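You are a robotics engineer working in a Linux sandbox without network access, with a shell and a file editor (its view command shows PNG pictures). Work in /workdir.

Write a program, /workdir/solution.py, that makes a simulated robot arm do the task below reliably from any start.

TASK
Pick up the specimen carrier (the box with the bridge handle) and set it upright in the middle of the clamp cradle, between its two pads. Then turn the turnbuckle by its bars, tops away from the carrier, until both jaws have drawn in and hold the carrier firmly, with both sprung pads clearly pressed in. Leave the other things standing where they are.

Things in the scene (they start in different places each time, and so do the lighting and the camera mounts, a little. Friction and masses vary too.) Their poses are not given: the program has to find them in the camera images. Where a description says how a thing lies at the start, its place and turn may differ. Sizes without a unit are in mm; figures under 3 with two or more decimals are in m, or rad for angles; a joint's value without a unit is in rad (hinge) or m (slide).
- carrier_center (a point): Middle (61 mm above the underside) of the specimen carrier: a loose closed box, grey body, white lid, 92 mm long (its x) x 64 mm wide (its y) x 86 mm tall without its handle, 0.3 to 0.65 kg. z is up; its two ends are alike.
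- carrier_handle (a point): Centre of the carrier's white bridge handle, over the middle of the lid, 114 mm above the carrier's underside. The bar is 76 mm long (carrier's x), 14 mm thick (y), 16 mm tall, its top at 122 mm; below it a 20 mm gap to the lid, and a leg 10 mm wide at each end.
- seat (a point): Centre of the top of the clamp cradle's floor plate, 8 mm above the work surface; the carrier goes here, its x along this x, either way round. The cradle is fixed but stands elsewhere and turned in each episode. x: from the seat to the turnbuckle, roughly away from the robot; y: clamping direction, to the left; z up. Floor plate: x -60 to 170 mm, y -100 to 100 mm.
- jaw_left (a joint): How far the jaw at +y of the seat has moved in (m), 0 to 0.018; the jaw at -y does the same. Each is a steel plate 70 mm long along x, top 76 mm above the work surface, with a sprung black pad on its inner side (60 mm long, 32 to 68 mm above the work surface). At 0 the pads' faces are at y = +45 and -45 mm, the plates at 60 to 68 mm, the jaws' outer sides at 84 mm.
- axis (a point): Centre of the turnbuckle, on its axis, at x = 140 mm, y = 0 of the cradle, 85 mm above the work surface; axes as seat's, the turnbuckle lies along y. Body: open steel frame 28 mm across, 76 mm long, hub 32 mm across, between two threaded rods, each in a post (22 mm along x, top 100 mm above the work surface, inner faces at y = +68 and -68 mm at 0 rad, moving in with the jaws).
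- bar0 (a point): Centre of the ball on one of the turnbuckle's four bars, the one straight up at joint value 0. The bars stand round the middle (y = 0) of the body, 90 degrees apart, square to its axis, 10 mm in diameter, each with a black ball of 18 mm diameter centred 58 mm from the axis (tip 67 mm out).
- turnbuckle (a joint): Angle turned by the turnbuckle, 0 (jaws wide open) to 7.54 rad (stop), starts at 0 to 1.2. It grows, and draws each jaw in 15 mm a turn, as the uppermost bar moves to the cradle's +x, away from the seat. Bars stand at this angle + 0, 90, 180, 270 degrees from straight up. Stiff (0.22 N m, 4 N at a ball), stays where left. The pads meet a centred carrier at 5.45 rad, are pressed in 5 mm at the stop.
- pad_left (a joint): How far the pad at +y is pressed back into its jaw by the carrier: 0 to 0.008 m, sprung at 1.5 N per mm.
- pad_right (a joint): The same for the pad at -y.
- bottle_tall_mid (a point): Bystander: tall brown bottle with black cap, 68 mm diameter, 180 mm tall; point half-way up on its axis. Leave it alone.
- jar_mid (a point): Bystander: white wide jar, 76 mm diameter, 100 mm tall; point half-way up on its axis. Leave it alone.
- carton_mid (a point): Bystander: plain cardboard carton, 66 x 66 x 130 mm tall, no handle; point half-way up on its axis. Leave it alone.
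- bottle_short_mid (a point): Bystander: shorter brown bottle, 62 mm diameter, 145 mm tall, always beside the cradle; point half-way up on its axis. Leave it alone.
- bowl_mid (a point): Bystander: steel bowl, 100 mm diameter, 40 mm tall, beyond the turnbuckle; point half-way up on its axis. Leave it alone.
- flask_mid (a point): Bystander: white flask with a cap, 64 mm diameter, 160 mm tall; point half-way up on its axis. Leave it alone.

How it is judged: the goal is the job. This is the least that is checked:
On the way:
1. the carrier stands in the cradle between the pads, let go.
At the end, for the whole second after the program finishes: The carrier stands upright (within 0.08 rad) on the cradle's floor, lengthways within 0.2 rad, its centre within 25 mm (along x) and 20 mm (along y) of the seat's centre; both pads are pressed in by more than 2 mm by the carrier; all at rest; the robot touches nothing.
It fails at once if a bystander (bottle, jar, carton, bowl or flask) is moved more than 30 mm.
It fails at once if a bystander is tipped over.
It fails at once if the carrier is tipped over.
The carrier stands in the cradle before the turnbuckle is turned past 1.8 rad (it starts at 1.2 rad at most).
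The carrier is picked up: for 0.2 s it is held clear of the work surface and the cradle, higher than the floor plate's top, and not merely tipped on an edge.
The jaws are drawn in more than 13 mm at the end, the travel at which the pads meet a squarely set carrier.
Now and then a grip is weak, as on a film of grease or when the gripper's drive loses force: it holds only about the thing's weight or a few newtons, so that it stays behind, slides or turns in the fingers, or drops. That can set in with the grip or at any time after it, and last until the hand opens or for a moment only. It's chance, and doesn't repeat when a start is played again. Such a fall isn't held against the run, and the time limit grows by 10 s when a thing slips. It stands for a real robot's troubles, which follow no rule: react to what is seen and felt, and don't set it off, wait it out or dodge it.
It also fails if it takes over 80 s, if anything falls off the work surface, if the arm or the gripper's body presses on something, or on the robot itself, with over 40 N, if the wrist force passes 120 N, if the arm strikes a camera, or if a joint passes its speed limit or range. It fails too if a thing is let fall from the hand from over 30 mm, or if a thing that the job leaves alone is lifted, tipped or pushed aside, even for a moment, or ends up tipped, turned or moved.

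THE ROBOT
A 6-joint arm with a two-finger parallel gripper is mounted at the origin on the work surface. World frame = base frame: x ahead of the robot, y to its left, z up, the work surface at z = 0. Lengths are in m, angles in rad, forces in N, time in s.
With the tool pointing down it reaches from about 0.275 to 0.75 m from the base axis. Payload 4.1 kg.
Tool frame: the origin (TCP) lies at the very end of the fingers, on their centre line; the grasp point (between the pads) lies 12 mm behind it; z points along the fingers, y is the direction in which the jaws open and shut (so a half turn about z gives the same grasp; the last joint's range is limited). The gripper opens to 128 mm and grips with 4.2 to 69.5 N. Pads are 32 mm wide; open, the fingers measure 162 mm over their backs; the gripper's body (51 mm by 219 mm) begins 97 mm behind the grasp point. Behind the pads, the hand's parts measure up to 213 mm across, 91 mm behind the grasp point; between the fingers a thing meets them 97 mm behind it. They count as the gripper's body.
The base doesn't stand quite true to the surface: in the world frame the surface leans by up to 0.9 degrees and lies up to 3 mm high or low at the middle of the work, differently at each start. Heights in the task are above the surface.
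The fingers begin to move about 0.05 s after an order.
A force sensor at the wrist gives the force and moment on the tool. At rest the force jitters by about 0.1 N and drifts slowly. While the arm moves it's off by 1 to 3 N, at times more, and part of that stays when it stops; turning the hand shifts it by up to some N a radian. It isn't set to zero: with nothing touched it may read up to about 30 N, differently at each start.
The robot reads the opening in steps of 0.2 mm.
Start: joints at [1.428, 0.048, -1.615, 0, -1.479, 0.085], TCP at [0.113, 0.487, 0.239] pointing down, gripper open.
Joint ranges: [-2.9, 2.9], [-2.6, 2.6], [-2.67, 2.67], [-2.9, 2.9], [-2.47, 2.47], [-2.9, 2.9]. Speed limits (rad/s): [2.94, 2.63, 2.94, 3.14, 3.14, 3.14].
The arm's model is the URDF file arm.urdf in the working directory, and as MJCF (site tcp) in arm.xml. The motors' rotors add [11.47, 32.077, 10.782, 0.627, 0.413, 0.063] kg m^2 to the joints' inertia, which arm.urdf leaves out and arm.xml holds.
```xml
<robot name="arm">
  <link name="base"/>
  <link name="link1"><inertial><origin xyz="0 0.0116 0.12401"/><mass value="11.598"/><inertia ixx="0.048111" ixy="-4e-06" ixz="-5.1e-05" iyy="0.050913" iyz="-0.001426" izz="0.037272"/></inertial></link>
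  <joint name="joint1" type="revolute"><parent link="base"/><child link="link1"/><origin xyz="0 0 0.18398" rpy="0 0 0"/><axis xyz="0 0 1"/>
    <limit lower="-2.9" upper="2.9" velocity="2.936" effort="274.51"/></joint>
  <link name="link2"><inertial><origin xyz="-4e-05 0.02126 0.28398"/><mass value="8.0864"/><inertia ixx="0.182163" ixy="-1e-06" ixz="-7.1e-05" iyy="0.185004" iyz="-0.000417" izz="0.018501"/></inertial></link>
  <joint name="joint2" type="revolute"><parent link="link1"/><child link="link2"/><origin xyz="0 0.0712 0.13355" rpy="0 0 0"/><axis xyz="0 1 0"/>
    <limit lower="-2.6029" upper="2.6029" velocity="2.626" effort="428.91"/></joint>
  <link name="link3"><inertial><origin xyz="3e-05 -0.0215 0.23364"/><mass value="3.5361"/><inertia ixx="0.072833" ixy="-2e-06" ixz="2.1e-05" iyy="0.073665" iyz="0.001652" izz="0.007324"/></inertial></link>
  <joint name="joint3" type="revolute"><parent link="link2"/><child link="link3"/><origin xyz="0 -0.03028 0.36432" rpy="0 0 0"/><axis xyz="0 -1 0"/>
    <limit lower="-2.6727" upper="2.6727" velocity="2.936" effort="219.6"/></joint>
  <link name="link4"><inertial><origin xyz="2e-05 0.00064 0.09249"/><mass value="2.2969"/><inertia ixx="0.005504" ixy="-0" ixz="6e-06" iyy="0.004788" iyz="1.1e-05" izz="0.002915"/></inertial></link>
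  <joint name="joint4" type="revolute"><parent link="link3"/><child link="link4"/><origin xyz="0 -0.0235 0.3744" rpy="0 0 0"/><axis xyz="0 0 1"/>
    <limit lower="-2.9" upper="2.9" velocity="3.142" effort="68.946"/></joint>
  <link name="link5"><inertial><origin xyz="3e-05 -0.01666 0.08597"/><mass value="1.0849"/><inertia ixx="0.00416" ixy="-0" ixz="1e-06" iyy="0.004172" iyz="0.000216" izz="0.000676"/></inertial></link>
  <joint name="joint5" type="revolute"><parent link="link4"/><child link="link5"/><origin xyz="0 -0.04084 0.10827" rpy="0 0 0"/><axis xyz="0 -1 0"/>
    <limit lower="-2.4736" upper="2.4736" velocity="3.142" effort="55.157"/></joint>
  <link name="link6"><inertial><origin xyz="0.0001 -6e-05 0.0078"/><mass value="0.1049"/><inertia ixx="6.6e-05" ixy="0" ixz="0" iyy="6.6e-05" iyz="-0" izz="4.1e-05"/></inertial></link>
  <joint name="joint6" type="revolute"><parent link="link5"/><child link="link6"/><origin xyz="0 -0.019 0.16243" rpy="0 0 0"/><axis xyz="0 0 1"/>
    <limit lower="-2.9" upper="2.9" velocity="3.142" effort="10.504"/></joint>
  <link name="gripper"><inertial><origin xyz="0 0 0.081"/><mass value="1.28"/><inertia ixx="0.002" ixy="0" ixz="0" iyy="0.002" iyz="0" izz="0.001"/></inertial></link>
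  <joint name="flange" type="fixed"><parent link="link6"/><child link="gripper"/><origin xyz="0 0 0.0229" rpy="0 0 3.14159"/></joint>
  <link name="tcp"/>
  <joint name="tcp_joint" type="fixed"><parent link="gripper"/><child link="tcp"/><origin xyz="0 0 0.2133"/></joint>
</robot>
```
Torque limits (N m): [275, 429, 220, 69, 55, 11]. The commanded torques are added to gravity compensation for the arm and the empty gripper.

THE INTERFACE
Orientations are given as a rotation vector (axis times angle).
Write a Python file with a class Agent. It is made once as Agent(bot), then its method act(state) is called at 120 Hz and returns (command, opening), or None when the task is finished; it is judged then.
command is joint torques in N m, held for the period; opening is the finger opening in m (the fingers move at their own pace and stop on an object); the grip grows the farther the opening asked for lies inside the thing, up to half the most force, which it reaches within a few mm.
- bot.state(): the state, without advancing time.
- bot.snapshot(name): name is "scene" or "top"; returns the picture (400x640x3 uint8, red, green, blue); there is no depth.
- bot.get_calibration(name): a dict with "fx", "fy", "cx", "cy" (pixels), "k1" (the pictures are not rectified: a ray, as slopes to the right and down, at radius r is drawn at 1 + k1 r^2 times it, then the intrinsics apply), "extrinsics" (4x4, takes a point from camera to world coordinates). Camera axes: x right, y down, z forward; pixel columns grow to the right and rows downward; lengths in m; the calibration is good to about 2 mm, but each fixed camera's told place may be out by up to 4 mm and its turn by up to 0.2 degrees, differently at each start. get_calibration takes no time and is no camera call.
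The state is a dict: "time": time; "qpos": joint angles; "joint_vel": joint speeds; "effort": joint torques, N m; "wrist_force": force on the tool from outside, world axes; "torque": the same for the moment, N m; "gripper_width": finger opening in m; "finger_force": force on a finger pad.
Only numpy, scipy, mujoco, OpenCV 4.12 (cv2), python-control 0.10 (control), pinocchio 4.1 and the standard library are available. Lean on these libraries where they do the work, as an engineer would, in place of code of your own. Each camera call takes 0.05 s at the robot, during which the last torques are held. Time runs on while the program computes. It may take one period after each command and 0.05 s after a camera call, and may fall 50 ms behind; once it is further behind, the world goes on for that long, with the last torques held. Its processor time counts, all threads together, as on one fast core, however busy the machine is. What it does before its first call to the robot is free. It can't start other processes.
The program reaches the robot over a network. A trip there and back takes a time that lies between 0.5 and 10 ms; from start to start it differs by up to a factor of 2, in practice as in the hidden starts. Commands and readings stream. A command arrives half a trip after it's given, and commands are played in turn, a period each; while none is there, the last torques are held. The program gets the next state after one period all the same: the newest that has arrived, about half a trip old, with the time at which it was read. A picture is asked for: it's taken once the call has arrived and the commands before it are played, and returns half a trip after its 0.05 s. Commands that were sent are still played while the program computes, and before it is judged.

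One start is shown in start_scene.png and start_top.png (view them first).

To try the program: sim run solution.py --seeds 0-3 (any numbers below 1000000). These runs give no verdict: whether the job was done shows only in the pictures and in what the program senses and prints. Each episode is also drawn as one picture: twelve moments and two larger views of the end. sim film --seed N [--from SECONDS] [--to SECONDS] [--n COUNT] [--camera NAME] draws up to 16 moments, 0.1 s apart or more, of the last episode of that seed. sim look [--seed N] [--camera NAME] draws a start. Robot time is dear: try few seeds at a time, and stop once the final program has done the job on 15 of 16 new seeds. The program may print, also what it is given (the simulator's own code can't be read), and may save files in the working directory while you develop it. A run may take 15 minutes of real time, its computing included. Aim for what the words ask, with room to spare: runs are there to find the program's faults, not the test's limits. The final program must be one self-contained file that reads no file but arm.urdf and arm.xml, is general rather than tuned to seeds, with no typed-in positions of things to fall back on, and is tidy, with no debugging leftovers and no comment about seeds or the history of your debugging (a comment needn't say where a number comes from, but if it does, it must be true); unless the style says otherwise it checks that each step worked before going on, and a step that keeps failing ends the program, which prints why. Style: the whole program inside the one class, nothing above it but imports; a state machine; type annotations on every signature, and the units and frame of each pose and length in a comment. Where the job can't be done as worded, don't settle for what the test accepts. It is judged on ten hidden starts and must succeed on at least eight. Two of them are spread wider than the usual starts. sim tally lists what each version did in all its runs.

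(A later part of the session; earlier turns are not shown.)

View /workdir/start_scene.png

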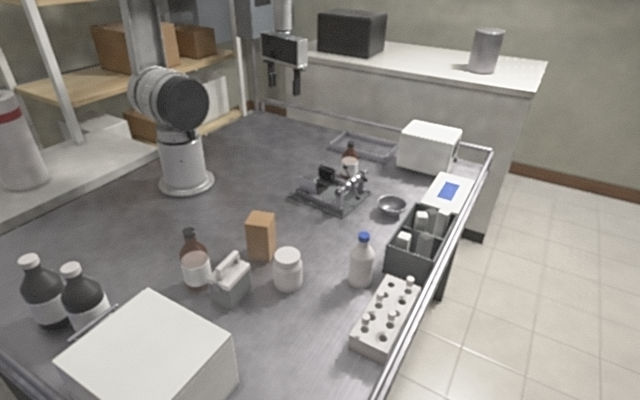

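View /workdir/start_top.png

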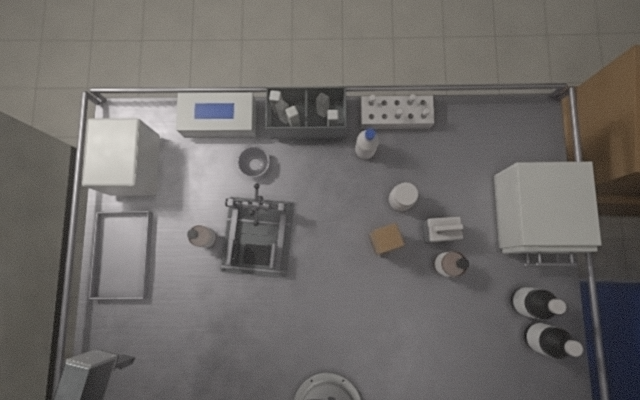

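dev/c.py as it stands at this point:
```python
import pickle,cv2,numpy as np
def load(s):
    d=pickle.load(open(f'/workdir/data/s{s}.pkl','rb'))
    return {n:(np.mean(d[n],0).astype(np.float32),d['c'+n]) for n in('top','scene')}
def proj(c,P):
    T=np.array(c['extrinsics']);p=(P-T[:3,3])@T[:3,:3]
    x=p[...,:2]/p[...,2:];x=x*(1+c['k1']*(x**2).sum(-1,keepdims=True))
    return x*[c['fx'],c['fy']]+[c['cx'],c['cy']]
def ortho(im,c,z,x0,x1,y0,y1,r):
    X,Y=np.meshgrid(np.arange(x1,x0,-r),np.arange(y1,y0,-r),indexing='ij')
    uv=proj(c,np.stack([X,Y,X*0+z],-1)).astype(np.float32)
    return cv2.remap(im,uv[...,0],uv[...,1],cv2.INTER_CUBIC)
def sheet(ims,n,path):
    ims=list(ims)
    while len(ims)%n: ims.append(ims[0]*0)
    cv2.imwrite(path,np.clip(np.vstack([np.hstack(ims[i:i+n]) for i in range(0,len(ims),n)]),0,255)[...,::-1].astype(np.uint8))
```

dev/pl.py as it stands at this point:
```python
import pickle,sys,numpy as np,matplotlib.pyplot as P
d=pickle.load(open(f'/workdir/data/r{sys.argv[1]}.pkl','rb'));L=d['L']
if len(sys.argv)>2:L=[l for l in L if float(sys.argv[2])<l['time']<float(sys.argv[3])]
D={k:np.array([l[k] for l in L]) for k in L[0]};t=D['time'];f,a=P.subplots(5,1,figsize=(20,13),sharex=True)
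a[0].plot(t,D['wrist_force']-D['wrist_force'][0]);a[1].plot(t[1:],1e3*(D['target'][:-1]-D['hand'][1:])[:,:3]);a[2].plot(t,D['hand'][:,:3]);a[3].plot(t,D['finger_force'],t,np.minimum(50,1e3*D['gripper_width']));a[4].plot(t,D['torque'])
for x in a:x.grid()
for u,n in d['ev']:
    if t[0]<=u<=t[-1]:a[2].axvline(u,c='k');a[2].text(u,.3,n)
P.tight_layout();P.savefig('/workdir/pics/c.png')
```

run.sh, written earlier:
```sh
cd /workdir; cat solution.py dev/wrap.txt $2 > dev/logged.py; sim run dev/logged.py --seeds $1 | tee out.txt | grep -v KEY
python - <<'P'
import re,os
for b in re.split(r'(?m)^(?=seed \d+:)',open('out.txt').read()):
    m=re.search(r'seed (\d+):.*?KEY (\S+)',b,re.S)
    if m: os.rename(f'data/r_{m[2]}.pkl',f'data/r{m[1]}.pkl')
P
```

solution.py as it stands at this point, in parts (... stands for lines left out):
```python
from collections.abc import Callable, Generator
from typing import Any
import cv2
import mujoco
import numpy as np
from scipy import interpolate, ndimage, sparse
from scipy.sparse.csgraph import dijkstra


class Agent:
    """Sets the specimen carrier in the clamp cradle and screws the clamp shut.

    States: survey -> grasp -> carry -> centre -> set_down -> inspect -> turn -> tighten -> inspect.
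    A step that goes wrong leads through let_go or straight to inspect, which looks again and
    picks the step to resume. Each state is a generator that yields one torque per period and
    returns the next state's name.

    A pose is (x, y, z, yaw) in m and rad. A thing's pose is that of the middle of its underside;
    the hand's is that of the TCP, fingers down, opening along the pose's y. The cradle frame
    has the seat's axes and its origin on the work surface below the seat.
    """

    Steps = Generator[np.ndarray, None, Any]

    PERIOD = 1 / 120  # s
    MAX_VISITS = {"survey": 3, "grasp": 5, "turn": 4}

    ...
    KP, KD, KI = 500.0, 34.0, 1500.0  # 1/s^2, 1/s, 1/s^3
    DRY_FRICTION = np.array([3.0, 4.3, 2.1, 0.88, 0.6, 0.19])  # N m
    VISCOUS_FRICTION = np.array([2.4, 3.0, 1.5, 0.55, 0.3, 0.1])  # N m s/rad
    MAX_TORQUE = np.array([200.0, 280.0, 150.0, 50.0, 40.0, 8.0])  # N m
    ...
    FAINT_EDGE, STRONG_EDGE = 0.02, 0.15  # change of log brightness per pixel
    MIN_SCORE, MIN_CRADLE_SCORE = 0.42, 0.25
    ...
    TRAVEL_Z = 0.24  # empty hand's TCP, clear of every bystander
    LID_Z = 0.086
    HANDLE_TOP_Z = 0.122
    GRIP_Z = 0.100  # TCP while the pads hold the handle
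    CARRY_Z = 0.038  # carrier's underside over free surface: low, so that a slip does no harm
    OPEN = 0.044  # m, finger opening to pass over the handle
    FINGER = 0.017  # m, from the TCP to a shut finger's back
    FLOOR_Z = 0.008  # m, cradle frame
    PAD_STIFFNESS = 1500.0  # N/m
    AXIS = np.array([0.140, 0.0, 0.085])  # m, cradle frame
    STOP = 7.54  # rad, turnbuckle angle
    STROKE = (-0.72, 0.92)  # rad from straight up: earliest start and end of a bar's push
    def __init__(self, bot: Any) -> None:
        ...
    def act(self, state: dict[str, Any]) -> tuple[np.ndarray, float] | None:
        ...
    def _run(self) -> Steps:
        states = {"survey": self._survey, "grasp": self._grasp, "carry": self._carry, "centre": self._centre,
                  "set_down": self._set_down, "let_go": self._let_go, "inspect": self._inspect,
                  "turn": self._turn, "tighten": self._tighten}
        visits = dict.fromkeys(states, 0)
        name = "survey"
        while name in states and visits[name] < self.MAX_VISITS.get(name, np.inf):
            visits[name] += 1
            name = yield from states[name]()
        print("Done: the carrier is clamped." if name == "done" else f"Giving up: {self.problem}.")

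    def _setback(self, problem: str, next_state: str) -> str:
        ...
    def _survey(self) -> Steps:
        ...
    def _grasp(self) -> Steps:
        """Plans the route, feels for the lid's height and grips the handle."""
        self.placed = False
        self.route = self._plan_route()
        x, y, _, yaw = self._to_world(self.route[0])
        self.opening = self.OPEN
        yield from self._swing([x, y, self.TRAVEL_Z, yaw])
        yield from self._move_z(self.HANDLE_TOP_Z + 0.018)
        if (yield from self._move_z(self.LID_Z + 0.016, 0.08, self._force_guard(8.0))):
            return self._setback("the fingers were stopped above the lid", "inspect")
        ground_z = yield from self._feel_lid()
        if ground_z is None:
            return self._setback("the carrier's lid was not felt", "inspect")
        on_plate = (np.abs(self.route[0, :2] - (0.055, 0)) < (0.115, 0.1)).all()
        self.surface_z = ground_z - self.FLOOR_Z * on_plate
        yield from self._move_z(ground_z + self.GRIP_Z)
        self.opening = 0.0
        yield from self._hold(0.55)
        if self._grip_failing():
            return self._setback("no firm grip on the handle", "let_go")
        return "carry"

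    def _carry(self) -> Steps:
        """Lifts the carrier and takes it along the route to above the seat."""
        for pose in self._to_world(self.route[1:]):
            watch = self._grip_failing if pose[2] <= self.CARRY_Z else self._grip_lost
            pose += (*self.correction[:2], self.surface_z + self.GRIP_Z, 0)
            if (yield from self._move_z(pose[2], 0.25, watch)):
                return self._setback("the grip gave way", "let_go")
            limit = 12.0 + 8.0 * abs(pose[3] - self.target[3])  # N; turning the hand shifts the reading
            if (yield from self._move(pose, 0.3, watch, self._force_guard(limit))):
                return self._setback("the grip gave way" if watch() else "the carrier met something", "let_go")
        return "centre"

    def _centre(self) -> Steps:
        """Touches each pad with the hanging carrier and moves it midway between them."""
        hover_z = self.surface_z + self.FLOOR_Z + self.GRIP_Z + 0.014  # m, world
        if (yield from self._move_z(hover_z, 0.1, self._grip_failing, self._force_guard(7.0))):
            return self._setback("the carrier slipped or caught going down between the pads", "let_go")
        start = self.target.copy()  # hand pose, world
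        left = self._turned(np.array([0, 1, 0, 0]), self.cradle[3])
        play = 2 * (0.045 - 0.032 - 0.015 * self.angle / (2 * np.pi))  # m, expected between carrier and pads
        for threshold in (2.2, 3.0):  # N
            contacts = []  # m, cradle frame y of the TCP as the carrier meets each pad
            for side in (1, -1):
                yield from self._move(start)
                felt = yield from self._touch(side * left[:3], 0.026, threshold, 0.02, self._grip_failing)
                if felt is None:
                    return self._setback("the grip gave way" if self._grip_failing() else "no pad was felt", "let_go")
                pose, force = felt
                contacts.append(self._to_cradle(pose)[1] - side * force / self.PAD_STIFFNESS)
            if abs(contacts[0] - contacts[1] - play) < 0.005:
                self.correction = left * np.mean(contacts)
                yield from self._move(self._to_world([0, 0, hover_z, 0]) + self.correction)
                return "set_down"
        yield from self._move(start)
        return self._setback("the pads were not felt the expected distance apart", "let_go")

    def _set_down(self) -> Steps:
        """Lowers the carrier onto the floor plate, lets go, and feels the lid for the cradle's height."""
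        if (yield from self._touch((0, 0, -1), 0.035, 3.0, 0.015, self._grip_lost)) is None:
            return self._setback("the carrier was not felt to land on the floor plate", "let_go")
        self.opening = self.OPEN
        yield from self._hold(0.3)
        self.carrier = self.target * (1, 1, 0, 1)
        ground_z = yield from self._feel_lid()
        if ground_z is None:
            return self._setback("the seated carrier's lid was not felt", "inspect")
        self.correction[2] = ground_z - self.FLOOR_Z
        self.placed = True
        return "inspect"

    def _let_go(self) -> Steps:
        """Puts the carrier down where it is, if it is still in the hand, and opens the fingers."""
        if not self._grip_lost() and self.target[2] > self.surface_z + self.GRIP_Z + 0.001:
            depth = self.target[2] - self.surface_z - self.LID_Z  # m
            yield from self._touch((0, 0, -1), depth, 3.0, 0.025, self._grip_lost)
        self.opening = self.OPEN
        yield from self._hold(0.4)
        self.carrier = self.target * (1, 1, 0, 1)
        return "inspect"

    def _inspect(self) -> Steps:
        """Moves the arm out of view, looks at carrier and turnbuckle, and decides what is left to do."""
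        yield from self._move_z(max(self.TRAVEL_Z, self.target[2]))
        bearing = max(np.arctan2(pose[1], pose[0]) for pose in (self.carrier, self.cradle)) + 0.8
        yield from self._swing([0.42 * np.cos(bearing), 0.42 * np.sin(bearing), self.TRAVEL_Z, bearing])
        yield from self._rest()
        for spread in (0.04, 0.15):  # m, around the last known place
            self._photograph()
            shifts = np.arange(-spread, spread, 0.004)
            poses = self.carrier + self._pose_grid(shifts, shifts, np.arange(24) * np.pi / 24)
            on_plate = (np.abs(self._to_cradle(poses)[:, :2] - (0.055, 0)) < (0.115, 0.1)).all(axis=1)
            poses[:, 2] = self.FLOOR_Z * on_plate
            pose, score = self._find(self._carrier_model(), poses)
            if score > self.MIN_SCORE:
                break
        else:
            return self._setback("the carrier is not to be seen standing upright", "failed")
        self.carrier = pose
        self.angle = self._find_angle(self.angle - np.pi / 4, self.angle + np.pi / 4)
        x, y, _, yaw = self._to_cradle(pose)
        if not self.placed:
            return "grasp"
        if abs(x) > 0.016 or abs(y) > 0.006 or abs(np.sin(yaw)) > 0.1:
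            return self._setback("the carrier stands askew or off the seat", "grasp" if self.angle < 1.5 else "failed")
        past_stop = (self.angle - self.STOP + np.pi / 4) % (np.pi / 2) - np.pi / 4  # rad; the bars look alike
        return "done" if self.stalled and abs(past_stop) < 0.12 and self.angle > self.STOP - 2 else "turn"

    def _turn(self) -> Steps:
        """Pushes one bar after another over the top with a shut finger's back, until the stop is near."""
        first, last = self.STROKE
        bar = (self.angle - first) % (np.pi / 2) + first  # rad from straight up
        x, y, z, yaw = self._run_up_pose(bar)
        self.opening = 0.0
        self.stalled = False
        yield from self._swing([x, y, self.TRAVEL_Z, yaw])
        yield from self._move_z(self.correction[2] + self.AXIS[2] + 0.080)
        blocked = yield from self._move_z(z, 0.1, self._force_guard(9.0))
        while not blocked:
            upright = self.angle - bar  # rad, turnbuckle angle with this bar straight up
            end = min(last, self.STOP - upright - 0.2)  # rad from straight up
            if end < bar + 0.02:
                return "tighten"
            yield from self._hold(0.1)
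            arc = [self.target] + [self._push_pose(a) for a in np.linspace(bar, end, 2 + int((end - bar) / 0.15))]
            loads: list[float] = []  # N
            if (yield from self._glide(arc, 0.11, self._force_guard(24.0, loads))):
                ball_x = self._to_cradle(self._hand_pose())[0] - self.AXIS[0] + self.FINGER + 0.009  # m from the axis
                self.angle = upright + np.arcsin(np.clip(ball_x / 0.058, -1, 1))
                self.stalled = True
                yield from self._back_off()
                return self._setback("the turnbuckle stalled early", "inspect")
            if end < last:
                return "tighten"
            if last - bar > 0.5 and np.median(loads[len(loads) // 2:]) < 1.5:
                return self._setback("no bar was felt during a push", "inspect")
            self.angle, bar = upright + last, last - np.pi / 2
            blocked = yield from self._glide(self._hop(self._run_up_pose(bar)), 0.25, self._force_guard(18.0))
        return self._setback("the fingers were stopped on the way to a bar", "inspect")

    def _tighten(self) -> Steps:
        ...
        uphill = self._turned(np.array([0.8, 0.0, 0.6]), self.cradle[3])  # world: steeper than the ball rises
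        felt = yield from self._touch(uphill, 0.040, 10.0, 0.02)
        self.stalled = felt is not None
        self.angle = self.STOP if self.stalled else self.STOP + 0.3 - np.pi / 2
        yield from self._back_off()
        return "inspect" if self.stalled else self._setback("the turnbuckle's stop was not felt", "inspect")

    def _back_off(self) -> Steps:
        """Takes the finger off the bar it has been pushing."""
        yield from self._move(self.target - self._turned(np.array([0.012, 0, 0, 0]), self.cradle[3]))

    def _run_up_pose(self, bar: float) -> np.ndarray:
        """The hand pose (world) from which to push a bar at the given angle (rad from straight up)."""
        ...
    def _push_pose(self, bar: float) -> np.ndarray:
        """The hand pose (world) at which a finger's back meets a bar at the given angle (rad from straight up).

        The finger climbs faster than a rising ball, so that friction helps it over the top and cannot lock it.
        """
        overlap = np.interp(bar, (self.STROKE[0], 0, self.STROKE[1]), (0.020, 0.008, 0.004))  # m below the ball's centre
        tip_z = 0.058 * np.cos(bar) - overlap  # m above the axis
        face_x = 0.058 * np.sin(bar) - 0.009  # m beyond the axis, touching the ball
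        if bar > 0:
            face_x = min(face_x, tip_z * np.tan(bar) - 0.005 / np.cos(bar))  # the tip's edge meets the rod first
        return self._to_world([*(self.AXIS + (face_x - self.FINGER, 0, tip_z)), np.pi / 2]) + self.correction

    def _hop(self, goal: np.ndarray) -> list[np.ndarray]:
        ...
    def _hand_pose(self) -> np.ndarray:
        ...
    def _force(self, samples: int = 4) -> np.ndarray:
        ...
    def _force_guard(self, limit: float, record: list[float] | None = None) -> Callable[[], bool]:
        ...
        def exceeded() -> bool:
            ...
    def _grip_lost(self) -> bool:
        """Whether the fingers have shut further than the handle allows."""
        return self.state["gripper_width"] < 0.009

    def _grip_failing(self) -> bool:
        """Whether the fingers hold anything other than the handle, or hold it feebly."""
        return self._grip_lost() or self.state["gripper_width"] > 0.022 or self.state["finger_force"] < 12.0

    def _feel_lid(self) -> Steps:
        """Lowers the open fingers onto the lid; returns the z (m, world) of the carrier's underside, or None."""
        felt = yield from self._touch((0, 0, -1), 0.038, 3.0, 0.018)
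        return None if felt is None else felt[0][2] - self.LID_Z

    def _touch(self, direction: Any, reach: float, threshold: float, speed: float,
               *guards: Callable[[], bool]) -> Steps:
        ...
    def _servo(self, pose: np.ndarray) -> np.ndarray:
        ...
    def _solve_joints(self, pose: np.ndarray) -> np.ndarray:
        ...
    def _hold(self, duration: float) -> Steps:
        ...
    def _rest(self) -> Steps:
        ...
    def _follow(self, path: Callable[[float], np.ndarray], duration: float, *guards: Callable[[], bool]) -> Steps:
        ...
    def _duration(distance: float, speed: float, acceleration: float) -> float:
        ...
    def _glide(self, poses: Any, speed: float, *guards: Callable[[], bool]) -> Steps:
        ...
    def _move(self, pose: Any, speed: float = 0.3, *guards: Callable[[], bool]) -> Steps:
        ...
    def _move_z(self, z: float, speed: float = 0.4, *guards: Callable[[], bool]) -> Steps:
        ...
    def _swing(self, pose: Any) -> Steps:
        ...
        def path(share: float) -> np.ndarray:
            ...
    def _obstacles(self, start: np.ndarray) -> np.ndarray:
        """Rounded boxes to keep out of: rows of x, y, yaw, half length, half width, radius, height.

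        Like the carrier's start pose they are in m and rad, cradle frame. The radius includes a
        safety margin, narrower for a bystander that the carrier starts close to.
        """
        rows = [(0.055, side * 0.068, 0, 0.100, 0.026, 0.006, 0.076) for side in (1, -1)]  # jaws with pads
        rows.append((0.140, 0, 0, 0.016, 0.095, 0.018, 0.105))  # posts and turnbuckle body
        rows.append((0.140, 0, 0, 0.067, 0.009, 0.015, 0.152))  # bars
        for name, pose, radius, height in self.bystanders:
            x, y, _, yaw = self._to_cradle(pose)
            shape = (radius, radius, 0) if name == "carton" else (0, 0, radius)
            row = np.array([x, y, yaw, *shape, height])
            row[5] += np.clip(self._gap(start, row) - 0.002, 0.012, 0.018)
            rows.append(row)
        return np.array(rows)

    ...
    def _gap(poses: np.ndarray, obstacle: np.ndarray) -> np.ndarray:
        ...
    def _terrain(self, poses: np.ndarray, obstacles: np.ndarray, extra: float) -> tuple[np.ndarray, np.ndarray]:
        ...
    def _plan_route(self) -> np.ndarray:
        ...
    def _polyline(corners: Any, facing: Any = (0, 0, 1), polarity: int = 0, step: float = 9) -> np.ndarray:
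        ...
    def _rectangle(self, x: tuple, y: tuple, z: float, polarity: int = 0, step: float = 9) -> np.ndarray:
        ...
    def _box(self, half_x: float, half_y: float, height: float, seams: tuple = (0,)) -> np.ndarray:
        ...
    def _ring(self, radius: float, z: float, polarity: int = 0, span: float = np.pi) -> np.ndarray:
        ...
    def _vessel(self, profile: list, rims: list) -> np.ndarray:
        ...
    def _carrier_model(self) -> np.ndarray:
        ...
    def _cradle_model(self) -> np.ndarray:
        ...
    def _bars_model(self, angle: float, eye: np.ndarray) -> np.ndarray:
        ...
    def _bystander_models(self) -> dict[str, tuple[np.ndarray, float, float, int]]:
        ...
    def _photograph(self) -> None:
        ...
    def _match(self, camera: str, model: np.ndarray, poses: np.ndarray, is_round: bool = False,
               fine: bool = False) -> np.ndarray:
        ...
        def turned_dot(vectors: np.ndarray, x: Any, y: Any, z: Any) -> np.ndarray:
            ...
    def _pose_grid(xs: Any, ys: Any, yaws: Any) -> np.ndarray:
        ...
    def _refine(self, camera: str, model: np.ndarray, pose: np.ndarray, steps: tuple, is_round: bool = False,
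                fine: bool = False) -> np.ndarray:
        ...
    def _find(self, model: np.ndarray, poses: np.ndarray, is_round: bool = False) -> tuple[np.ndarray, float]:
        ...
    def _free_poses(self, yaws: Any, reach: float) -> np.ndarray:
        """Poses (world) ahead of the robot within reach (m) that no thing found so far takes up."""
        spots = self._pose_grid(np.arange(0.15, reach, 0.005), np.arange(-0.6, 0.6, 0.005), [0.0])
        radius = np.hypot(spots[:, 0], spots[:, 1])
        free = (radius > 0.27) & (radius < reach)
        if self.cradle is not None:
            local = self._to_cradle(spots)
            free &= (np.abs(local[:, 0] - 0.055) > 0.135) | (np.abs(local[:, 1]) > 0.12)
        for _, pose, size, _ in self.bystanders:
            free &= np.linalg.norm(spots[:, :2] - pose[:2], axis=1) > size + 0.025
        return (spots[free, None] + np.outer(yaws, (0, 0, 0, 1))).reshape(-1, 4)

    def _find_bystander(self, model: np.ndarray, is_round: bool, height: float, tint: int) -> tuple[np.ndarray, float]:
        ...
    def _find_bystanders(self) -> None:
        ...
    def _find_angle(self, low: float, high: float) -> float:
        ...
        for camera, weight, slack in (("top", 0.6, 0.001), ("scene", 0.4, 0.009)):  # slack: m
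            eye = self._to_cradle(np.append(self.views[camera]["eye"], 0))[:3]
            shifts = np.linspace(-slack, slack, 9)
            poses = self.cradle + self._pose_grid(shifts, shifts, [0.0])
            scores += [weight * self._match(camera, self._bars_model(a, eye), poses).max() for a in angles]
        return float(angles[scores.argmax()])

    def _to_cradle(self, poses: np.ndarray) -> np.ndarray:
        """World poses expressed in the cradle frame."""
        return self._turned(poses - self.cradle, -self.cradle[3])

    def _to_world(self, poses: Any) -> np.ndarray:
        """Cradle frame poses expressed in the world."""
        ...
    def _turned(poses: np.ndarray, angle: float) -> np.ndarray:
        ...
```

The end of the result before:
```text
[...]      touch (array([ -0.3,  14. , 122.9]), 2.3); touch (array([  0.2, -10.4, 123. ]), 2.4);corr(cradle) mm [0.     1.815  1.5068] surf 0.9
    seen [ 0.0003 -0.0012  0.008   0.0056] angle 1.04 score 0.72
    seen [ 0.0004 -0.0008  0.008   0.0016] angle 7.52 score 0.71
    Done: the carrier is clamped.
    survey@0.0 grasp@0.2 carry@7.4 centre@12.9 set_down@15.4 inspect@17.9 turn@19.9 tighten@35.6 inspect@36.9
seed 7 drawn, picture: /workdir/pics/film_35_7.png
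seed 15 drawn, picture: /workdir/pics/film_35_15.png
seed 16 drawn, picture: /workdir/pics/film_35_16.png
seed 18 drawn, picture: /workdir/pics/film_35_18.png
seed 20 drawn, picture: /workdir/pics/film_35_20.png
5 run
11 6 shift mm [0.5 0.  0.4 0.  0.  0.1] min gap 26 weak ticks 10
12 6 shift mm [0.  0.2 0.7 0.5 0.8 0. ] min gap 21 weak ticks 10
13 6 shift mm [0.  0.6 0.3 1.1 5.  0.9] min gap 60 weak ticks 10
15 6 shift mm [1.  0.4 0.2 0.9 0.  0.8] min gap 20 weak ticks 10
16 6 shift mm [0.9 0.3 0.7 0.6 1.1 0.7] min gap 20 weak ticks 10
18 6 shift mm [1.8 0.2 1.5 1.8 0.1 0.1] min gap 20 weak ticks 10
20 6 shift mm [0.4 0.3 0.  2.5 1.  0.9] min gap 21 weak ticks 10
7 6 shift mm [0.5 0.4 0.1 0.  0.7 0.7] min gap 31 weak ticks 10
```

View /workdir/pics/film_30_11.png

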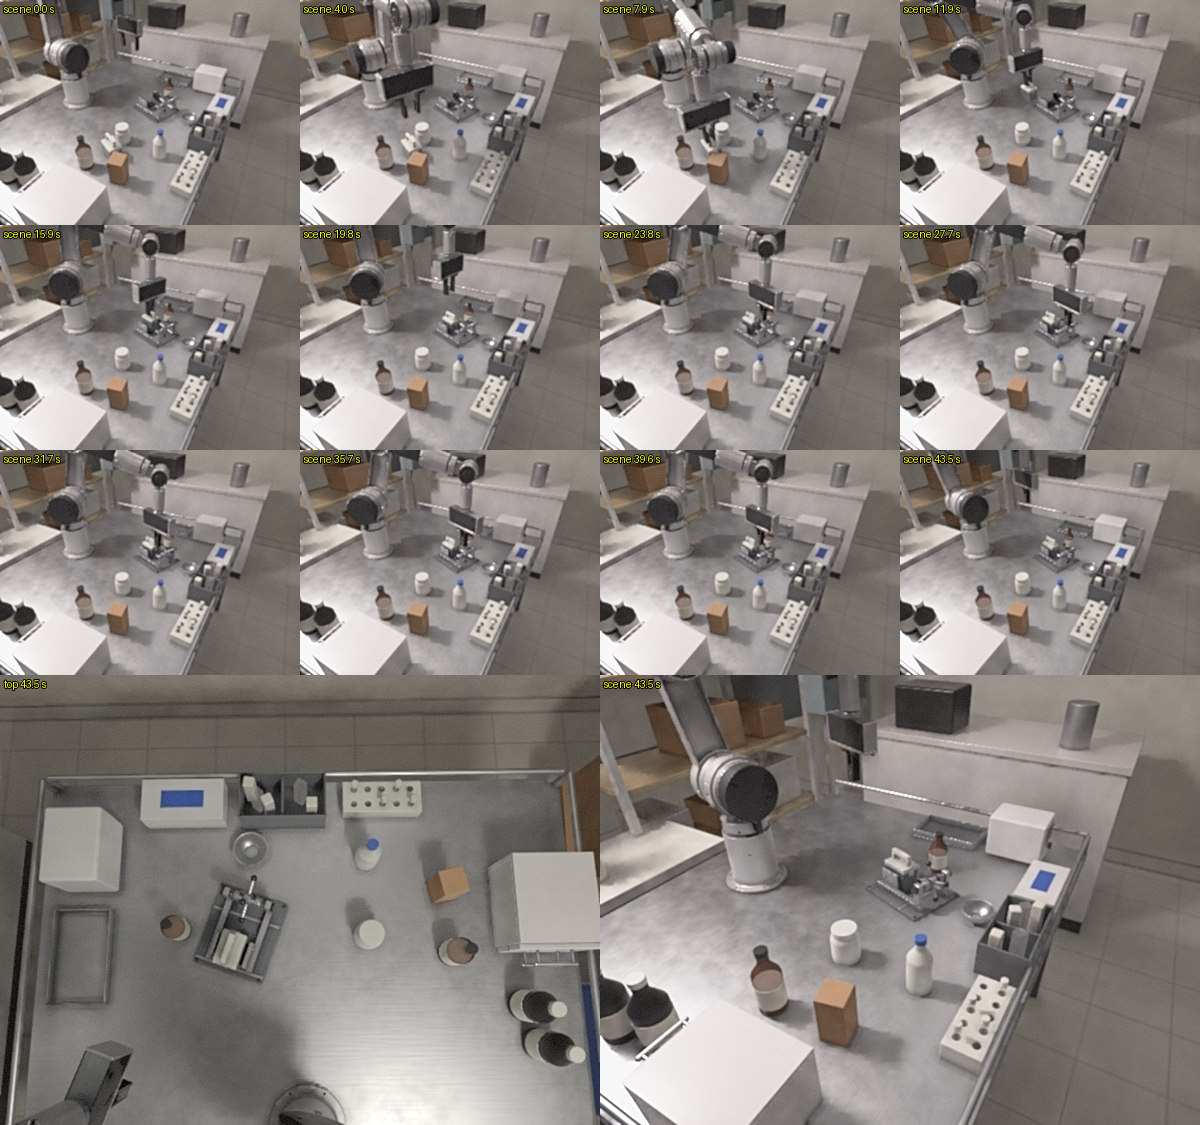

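```bash
cd /workdir; python - <<'E'
import sys;sys.path.insert(0,'dev')
from c import *
o=[]
for s in(13,20):
    d=pickle.load(open(f'data/r{s}.pkl','rb'));print([b[0] for b in d['by']])
    A,B=[np.mean([i for n,i in P if n=='top'],0) for P in(d['P'][:6],d['P'][-6:])];o+=[A,B,128+3*(A-B)]
sheet(o,3,'pics/b.png')
E
cat > dev/inj.txt <<'E'

Logged=Agent
class Agent(Logged):
    t0=None
    def act(s,st):
        if s.cradle is not None and s.ev[-1][1] in('carry','centre') and s.t0 is None:
            s.mode={'0.425':0,'0.471':1,'0.430':2,'0.415':3}[min(('0.425','0.471','0.430','0.415'),key=lambda k:abs(float(k)-s.cradle[0]))]
            x,y=s._to_cradle(s.target)[:2]
            if [abs(y)<.25,abs(y)<.004 and x>-.085,abs(y)<.07,s.ev[-1][1]=='centre' and y>.008][s.mode]:s.t0=st['time'];print('INJECT',s.mode,s.t0)
        if s.t0 and s.mode==2 and st['time']<s.t0+3:st=dict(st,finger_force=3.)
        r=super().act(st)
        if r and s.t0 and s.mode!=2 and st['time']<s.t0+.15:return r[0],.017
        return r
E
bash dev/run.sh 1,2,3,5 dev/inj.txt
```

View /workdir/pics/b.png

```text
['bowl', 'flask', 'jar', 'carton', 'tall bottle', 'short bottle']
['jar', 'carton', 'flask', 'short bottle', 'bowl', 'tall bottle']
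seed 1: ran (53.25 s, 3.41 s of it while the program computed)
  peaks (forces smoothed over 0.04 s; joint_speed as a share of its limit): {'wrist_N': 13.12, 'joint_speed': 0.68}
  printed:
    INJECT 0 10.6833
    10.8 s: the grip gave way
    seen [-0.1345 -0.1567  0.      1.357 ] angle 0.37 score 0.62
     touch (array([ -0.2,   6.2, 124.6]), 2.3); touch (array([  0. , -21.2, 124.7]), 2.2);corr(cradle) mm [ 0.     -7.5039  1.4251] surf 2.7
    seen [-0.0057 -0.0009  0.008  -0.0016] angle 0.39 score 0.76
    seen [-0.0056 -0.0005  0.008  -0.0112] angle 7.56 score 0.71
    Done: the carrier is clamped.
    survey@0.0 grasp@0.2 carry@8.6 let_go@10.8 inspect@11.4 grasp@13.8 carry@19.9 centre@22.8 set_down@25.4 inspect@27.9 turn@30.0 tighten@47.5 inspect@48.9
seed 2: ran (50.22 s, 2.56 s of it while the program computed)
  peaks (forces smoothed over 0.04 s; joint_speed as a share of its limit): {'wrist_N': 13.61, 'joint_speed': 0.62}
  printed:
    INJECT 1 11.6333
    11.8 s: the grip gave way
    seen [-0.0446 -0.0073  0.008  -0.1016] angle 0.72 score 0.70
     touch (array([  0.1,  11.1, 122. ]), 2.4); touch (array([  0. , -14.1, 122.1]), 2.2);corr(cradle) mm [ 0.     -1.5646  0.239 ] surf 0.0
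    seen [-0.0002 -0.0004  0.008  -0.0056] angle 0.71 score 0.74
    seen [ 0.0001 -0.0006  0.008   0.0004] angle 7.52 score 0.75
    Done: the carrier is clamped.
    survey@0.0 grasp@0.2 carry@7.7 let_go@11.8 inspect@12.3 grasp@14.3 carry@19.0 centre@21.0 set_down@23.6 inspect@26.1 turn@28.2 tighten@45.2 inspect@46.2
seed 3: ran (54.81 s, 2.63 s of it while the program computed)
  peaks (forces smoothed over 0.04 s; joint_speed as a share of its limit): {'wrist_N': 12.94, 'joint_speed': 0.64}
  printed:
    INJECT 2 12.4083
    12.5 s: the grip gave way
    seen [-0.1115 -0.0635  0.      0.002 ] angle 0.09 score 0.71
     touch (array([ -0.2,  17.1, 116. ]), 2.2); touch (array([  0.1, -12.3, 116. ]), 2.2);corr(cradle) mm [ 0.      2.3694 -4.1841] surf -6.0
    seen [-0.0014 -0.0001  0.008   0.0136] angle 0.08 score 0.77
    seen [-0.0013 -0.0001  0.008   0.0112] angle 7.52 score 0.77
    Done: the carrier is clamped.
    survey@0.0 grasp@0.2 carry@8.2 let_go@12.5 inspect@14.7 grasp@16.9 carry@22.5 centre@24.2 set_down@27.1 inspect@29.5 turn@31.6 tighten@49.3 inspect@50.6
seed 5: ran (54.63 s, 2.79 s of it while the program computed)
  peaks (forces smoothed over 0.04 s; joint_speed as a share of its limit): {'wrist_N': 14.01, 'joint_speed': 0.64}
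  printed:
    INJECT 3 14.5417
     touch None;14.6 s: the grip gave way
    seen [-0.0009  0.0099  0.008  -0.0024] angle 0.27 score 0.77
     touch (array([ -0.1,  12.8, 122.8]), 2.4); touch (array([ -0. , -15.3, 122.8]), 2.3);corr(cradle) mm [ 0.     -1.2566  0.591 ] surf 0.8
    seen [-0.     -0.0014  0.008  -0.0016] angle 0.29 score 0.77
    seen [-0.     -0.0014  0.008  -0.0008] angle 7.56 score 0.75
    Done: the carrier is clamped.
    survey@0.0 grasp@0.2 carry@8.3 centre@13.6 let_go@14.6 inspect@15.2 grasp@17.2 carry@21.9 centre@22.9 set_down@26.9 inspect@29.4 turn@31.5 tighten@48.9 inspect@50.3
seed 1 drawn, picture: /workdir/pics/film_39_1.png
seed 2 drawn, picture: /workdir/pics/film_39_2.png
seed 3 drawn, picture: /workdir/pics/film_39_3.png
seed 5 drawn, picture: /workdir/pics/film_39_5.png
4 run
```

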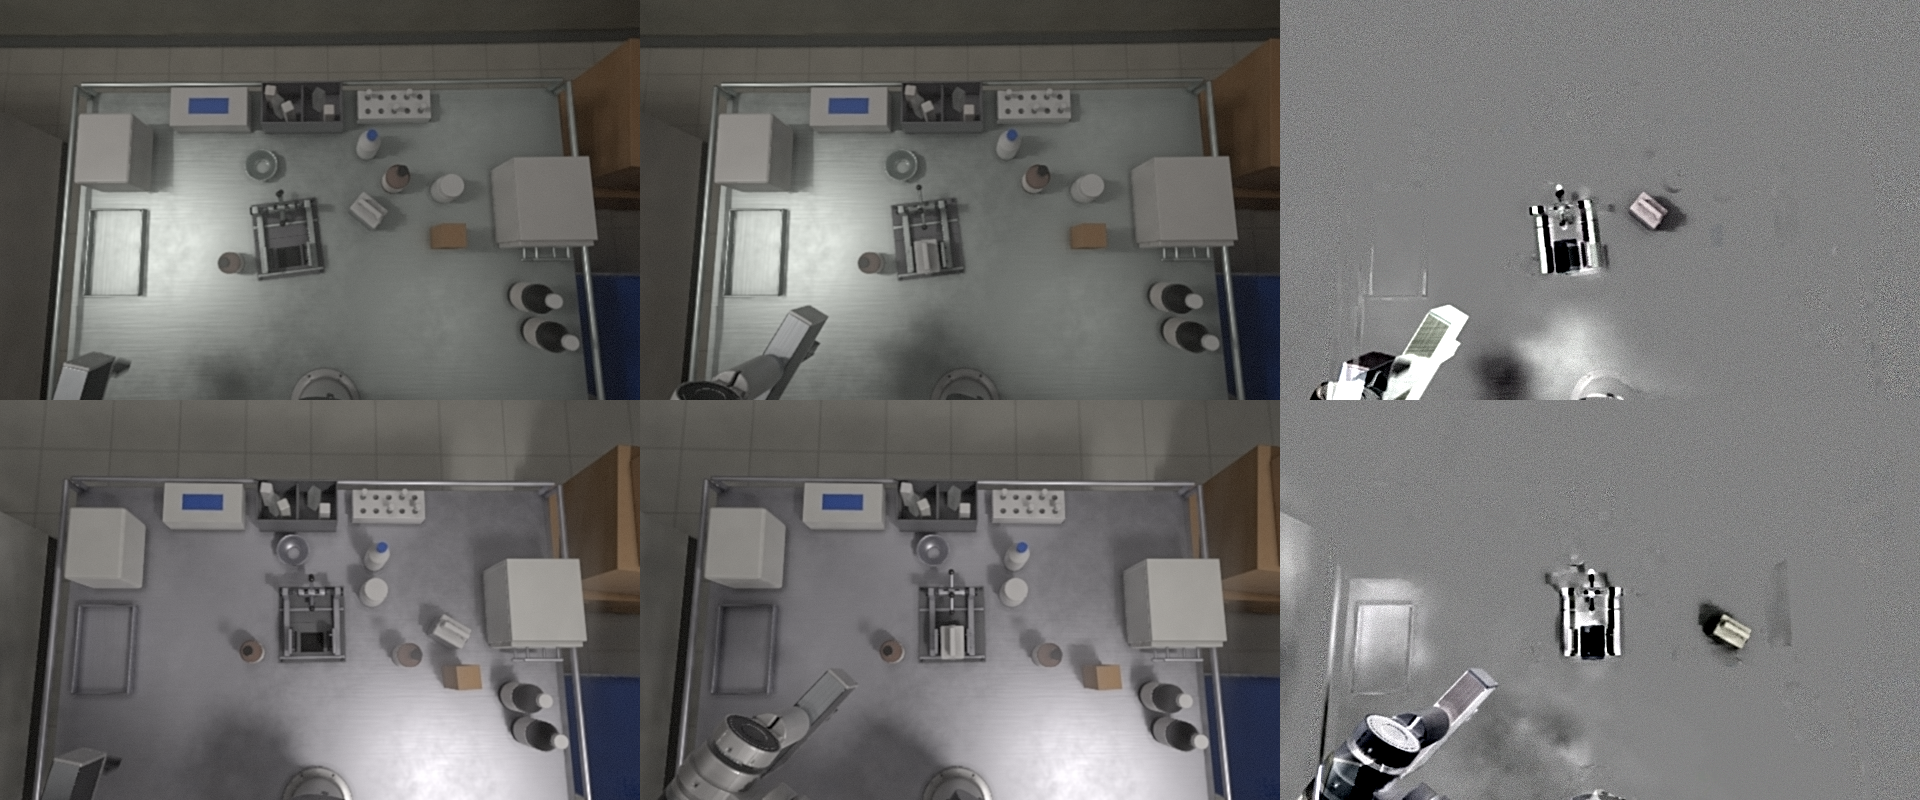

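```bash
cd /workdir; python - <<'E'
s=open('solution.py').read()
def R(a,b):
    global s
    assert s.count(a)==1,a
    s=s.replace(a,b)
a=s.index("    def _carry(self)");b=s.index("        start = self.target.copy()  # hand pose, world")
s=s[:a]+'''    def _carry(self) -> Steps:
        """Lifts the carrier and takes it along the route, up to the last leg."""
        for pose in self.route[1:-1]:
            if (yield from self._carry_to(pose, 0.3, 12.0)):
                problem = "the grip gave way" if self._grip_failing() else "the carrier met something"
                return self._setback(problem, "let_go")
        return "enter"

    def _enter(self) -> Steps:
        """Brings the carrier in between the pads; if it catches on one, tries again a little to either side."""
        seat = self.route[-1]  # carrier pose, cradle frame
        outside = np.array([*self.route[-2, :2], seat[2], self.route[-2, 3]])  # carrier pose, cradle frame
        hover = np.array([0, 0, self.FLOOR_Z + 0.018, 0])  # carrier pose, cradle frame
        level_speed, down_speed = (0.3, 0.1) if seat[2] > self.CARRY_Z else (0.14, 0.05)  # m/s
        for shift in np.outer((0, 0.007, -0.007), (0, 1, 0, 0)):  # m, cradle frame
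            stopped = ((yield from self._carry_to(outside + shift, 0.2, np.inf))
                       or (yield from self._carry_to(seat + shift, level_speed, 3.0 + 25 * level_speed))
                       or (yield from self._move(self._holding_pose(hover + shift), down_speed,
                                                 self._must_put_down, self._force_guard(7.0))))
            if not stopped:
                return "centre"
            if self._must_put_down():
                return self._setback("the grip gave way", "let_go")
            if self._carry_height() < self.CARRY_Z - 0.001:
                return self._setback("the carrier met the floor plate early", "let_go")
            self._setback("the carrier caught on the way in between the pads", "enter")
        return "failed"

    def _centre(self) -> Steps:
        """Touches each pad with the hanging carrier and moves it midway between them."""
'''+s[b:]
R("self._to_world([0, 0, hover_z, 0])","self._to_world([0, 0, start[2], 0])")
R('''            self._setback("the carrier caught on the way in between the pads", "enter")
        return "failed"
''','''            print("The carrier caught on a jaw.")
        return self._setback("the carrier does not go in between the pads", "failed")
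''')
R("self._touch((0, 0, -1), 0.035, 3.0, 0.015","self._touch((0, 0, -1), 0.038, 3.0, 0.018")
R('''    def _back_off(self)''','''    # ------------------------------------------------------------------ carrying and pushing

    def _holding_pose(self, pose: np.ndarray) -> np.ndarray:
        """The hand pose (world) that holds the carrier at a pose (cradle frame)."""
        return self._to_world(pose) + (*self.correction[:2], self.surface_z + self.GRIP_Z, 0)

    def _carry_height(self) -> float:
        """The held carrier's height (m) above the work surface."""
        return self.target[2] - self.surface_z - self.GRIP_Z

    def _carry_to(self, pose: np.ndarray, speed: float, limit: float) -> Steps:
        """Takes the carrier up or down, then level at up to speed (m/s), to a pose (cradle frame).

        Returns whether a failing grip or a force over limit (N) stopped it.
        """
        goal = self._holding_pose(pose)
        limit += 8.0 * abs(goal[3] - self.target[3])  # turning the hand shifts the force reading
        return ((yield from self._move_z(goal[2], 0.25, self._must_put_down))
                or (yield from self._move(goal, speed, self._must_put_down, self._force_guard(limit))))

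    def _back_off(self)''')
R('''    def _feel_lid(self)''','''    def _must_put_down(self) -> bool:
        """Whether to break off carrying. A feeble grip counts only low down, where nothing is under the carrier."""
        return self._grip_lost() or (self._grip_failing() and self._carry_height() < self.CARRY_Z + 0.02)

    def _feel_lid(self)''')
R('''        states = {"survey": self._survey, "grasp": self._grasp, "carry": self._carry, "centre": self._centre,
                  "set_down": self._set_down, "let_go": self._let_go, "inspect": self._inspect,
                  "turn": self._turn, "tighten": self._tighten}''','''        states = {"survey": self._survey, "grasp": self._grasp, "carry": self._carry, "enter": self._enter,
                  "centre": self._centre, "set_down": self._set_down, "let_go": self._let_go,
                  "inspect": self._inspect, "turn": self._turn, "tighten": self._tighten}''')
R("carry -> centre","carry -> enter -> centre")
R("x, y, _, yaw = self._to_world(self.route[0])","x, y, _, yaw = self._holding_pose(self.route[0])  # m and rad, world")
R('''        on_plate = (np.abs(self.route[0, :2] - (0.055, 0)) < (0.115, 0.1)).all()
        self.surface_z = ground_z - self.FLOOR_Z * on_plate
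''','''        self.surface_z = ground_z - self.FLOOR_Z * self._on_plate(self.carrier)
''')
R('''            on_plate = (np.abs(self._to_cradle(poses)[:, :2] - (0.055, 0)) < (0.115, 0.1)).all(axis=1)
            poses[:, 2] = self.FLOOR_Z * on_plate
''','''            poses[:, 2] = self.FLOOR_Z * self._on_plate(poses)
''')
R('''            local = self._to_cradle(spots)
            free &= (np.abs(local[:, 0] - 0.055) > 0.135) | (np.abs(local[:, 1]) > 0.12)
''','''            free &= ~self._on_plate(spots, 0.02)
''')
R('''    def _to_cradle(self''','''    # ------------------------------------------------------------------ frames

    def _on_plate(self, poses: np.ndarray, margin: float = 0.0) -> np.ndarray:
        """Whether poses (world) lie over the cradle's floor plate, widened by margin (m)."""
        return (np.abs(self._to_cradle(poses)[..., :2] - (0.055, 0)) - margin < (0.115, 0.100)).all(axis=-1)

    def _to_cradle(self''')
R("self.target[2] > self.surface_z + self.GRIP_Z + 0.001","self._carry_height() > 0.001")
R("        x, y, _, yaw = self._to_cradle(pose)\n        if not","        x, y, _, yaw = self._to_cradle(pose)  # m and rad, cradle frame\n        if not")
R("x, y, z, yaw = self._run_up_pose(bar)","x, y, z, yaw = self._run_up_pose(bar)  # m and rad, world")
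R("    has the seat's axes and its origin on the work surface below the seat.\n","    has the seat's axes and its origin on the work surface below the seat. Unless a comment says\n    otherwise, lengths are in m, angles in rad, forces in N, and poses in the world frame.\n")
R("  # m below the ball's centre","  # m below ball centre")
open('solution.py','w').write(s)
E
cat > dev/inj2.txt <<'E'

Logged=Agent
class Agent(Logged):
    def _carry(s):
        if not s.correction.any():s.correction=s._turned(np.array([0,.0135,0,0]),s.cradle[3])
        return (yield from super()._carry())
E
sed -i 's/carry centre/carry enter centre/' dev/wrap.txt; awk 'length>120' solution.py; bash dev/run.sh 4,18 dev/inj2.txt; python dev/pl.py 18 12 28
```

View /workdir/pics/c.png

```text
seed 4: ran (46.63 s, 2.41 s of it while the program computed)
  peaks (forces smoothed over 0.04 s; joint_speed as a share of its limit): {'wrist_N': 19.57, 'joint_speed': 0.65}
  printed:
    The carrier caught on a jaw.
    The carrier caught on a jaw.
     touch (array([ -0. ,  12. , 128.8]), 2.3); touch (array([ -0. , -12.8, 128.8]), 2.3);corr(cradle) mm [-0.     -0.4368  3.5641] surf 2.8
    seen [-0.0016 -0.0005  0.008   0.008 ] angle 0.86 score 0.74
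    seen [-0.0014 -0.0004  0.008   0.008 ] angle 7.56 score 0.76
    Done: the carrier is clamped.
    survey@0.0 grasp@0.2 carry@7.6 enter@11.6 centre@18.4 set_down@20.5 inspect@23.0 turn@25.1 tighten@41.1 inspect@42.6
seed 18: ran (46.01 s, 3.23 s of it while the program computed)
  peaks (forces smoothed over 0.04 s; joint_speed as a share of its limit): {'wrist_N': 13.96, 'joint_speed': 0.62}
  printed:
    The carrier caught on a jaw.
    The carrier caught on a jaw.
     touch (array([  0.1,  11.8, 127.6]), 2.4); touch (array([  0.2, -12.3, 127.6]), 2.3);corr(cradle) mm [ 0.     -0.2544  0.7621] surf 1.6
    seen [-0.0096  0.0005  0.008  -0.004 ] angle 1.14 score 0.69
    seen [-0.0094  0.0003  0.008  -0.0024] angle 7.52 score 0.69
    Done: the carrier is clamped.
    survey@0.0 grasp@0.2 carry@8.7 enter@14.4 centre@18.8 set_down@21.0 inspect@23.6 turn@25.6 tighten@41.0 inspect@42.1
seed 4 drawn, picture: /workdir/pics/film_41_4.png
seed 18 drawn, picture: /workdir/pics/film_41_18.png
2 run
```

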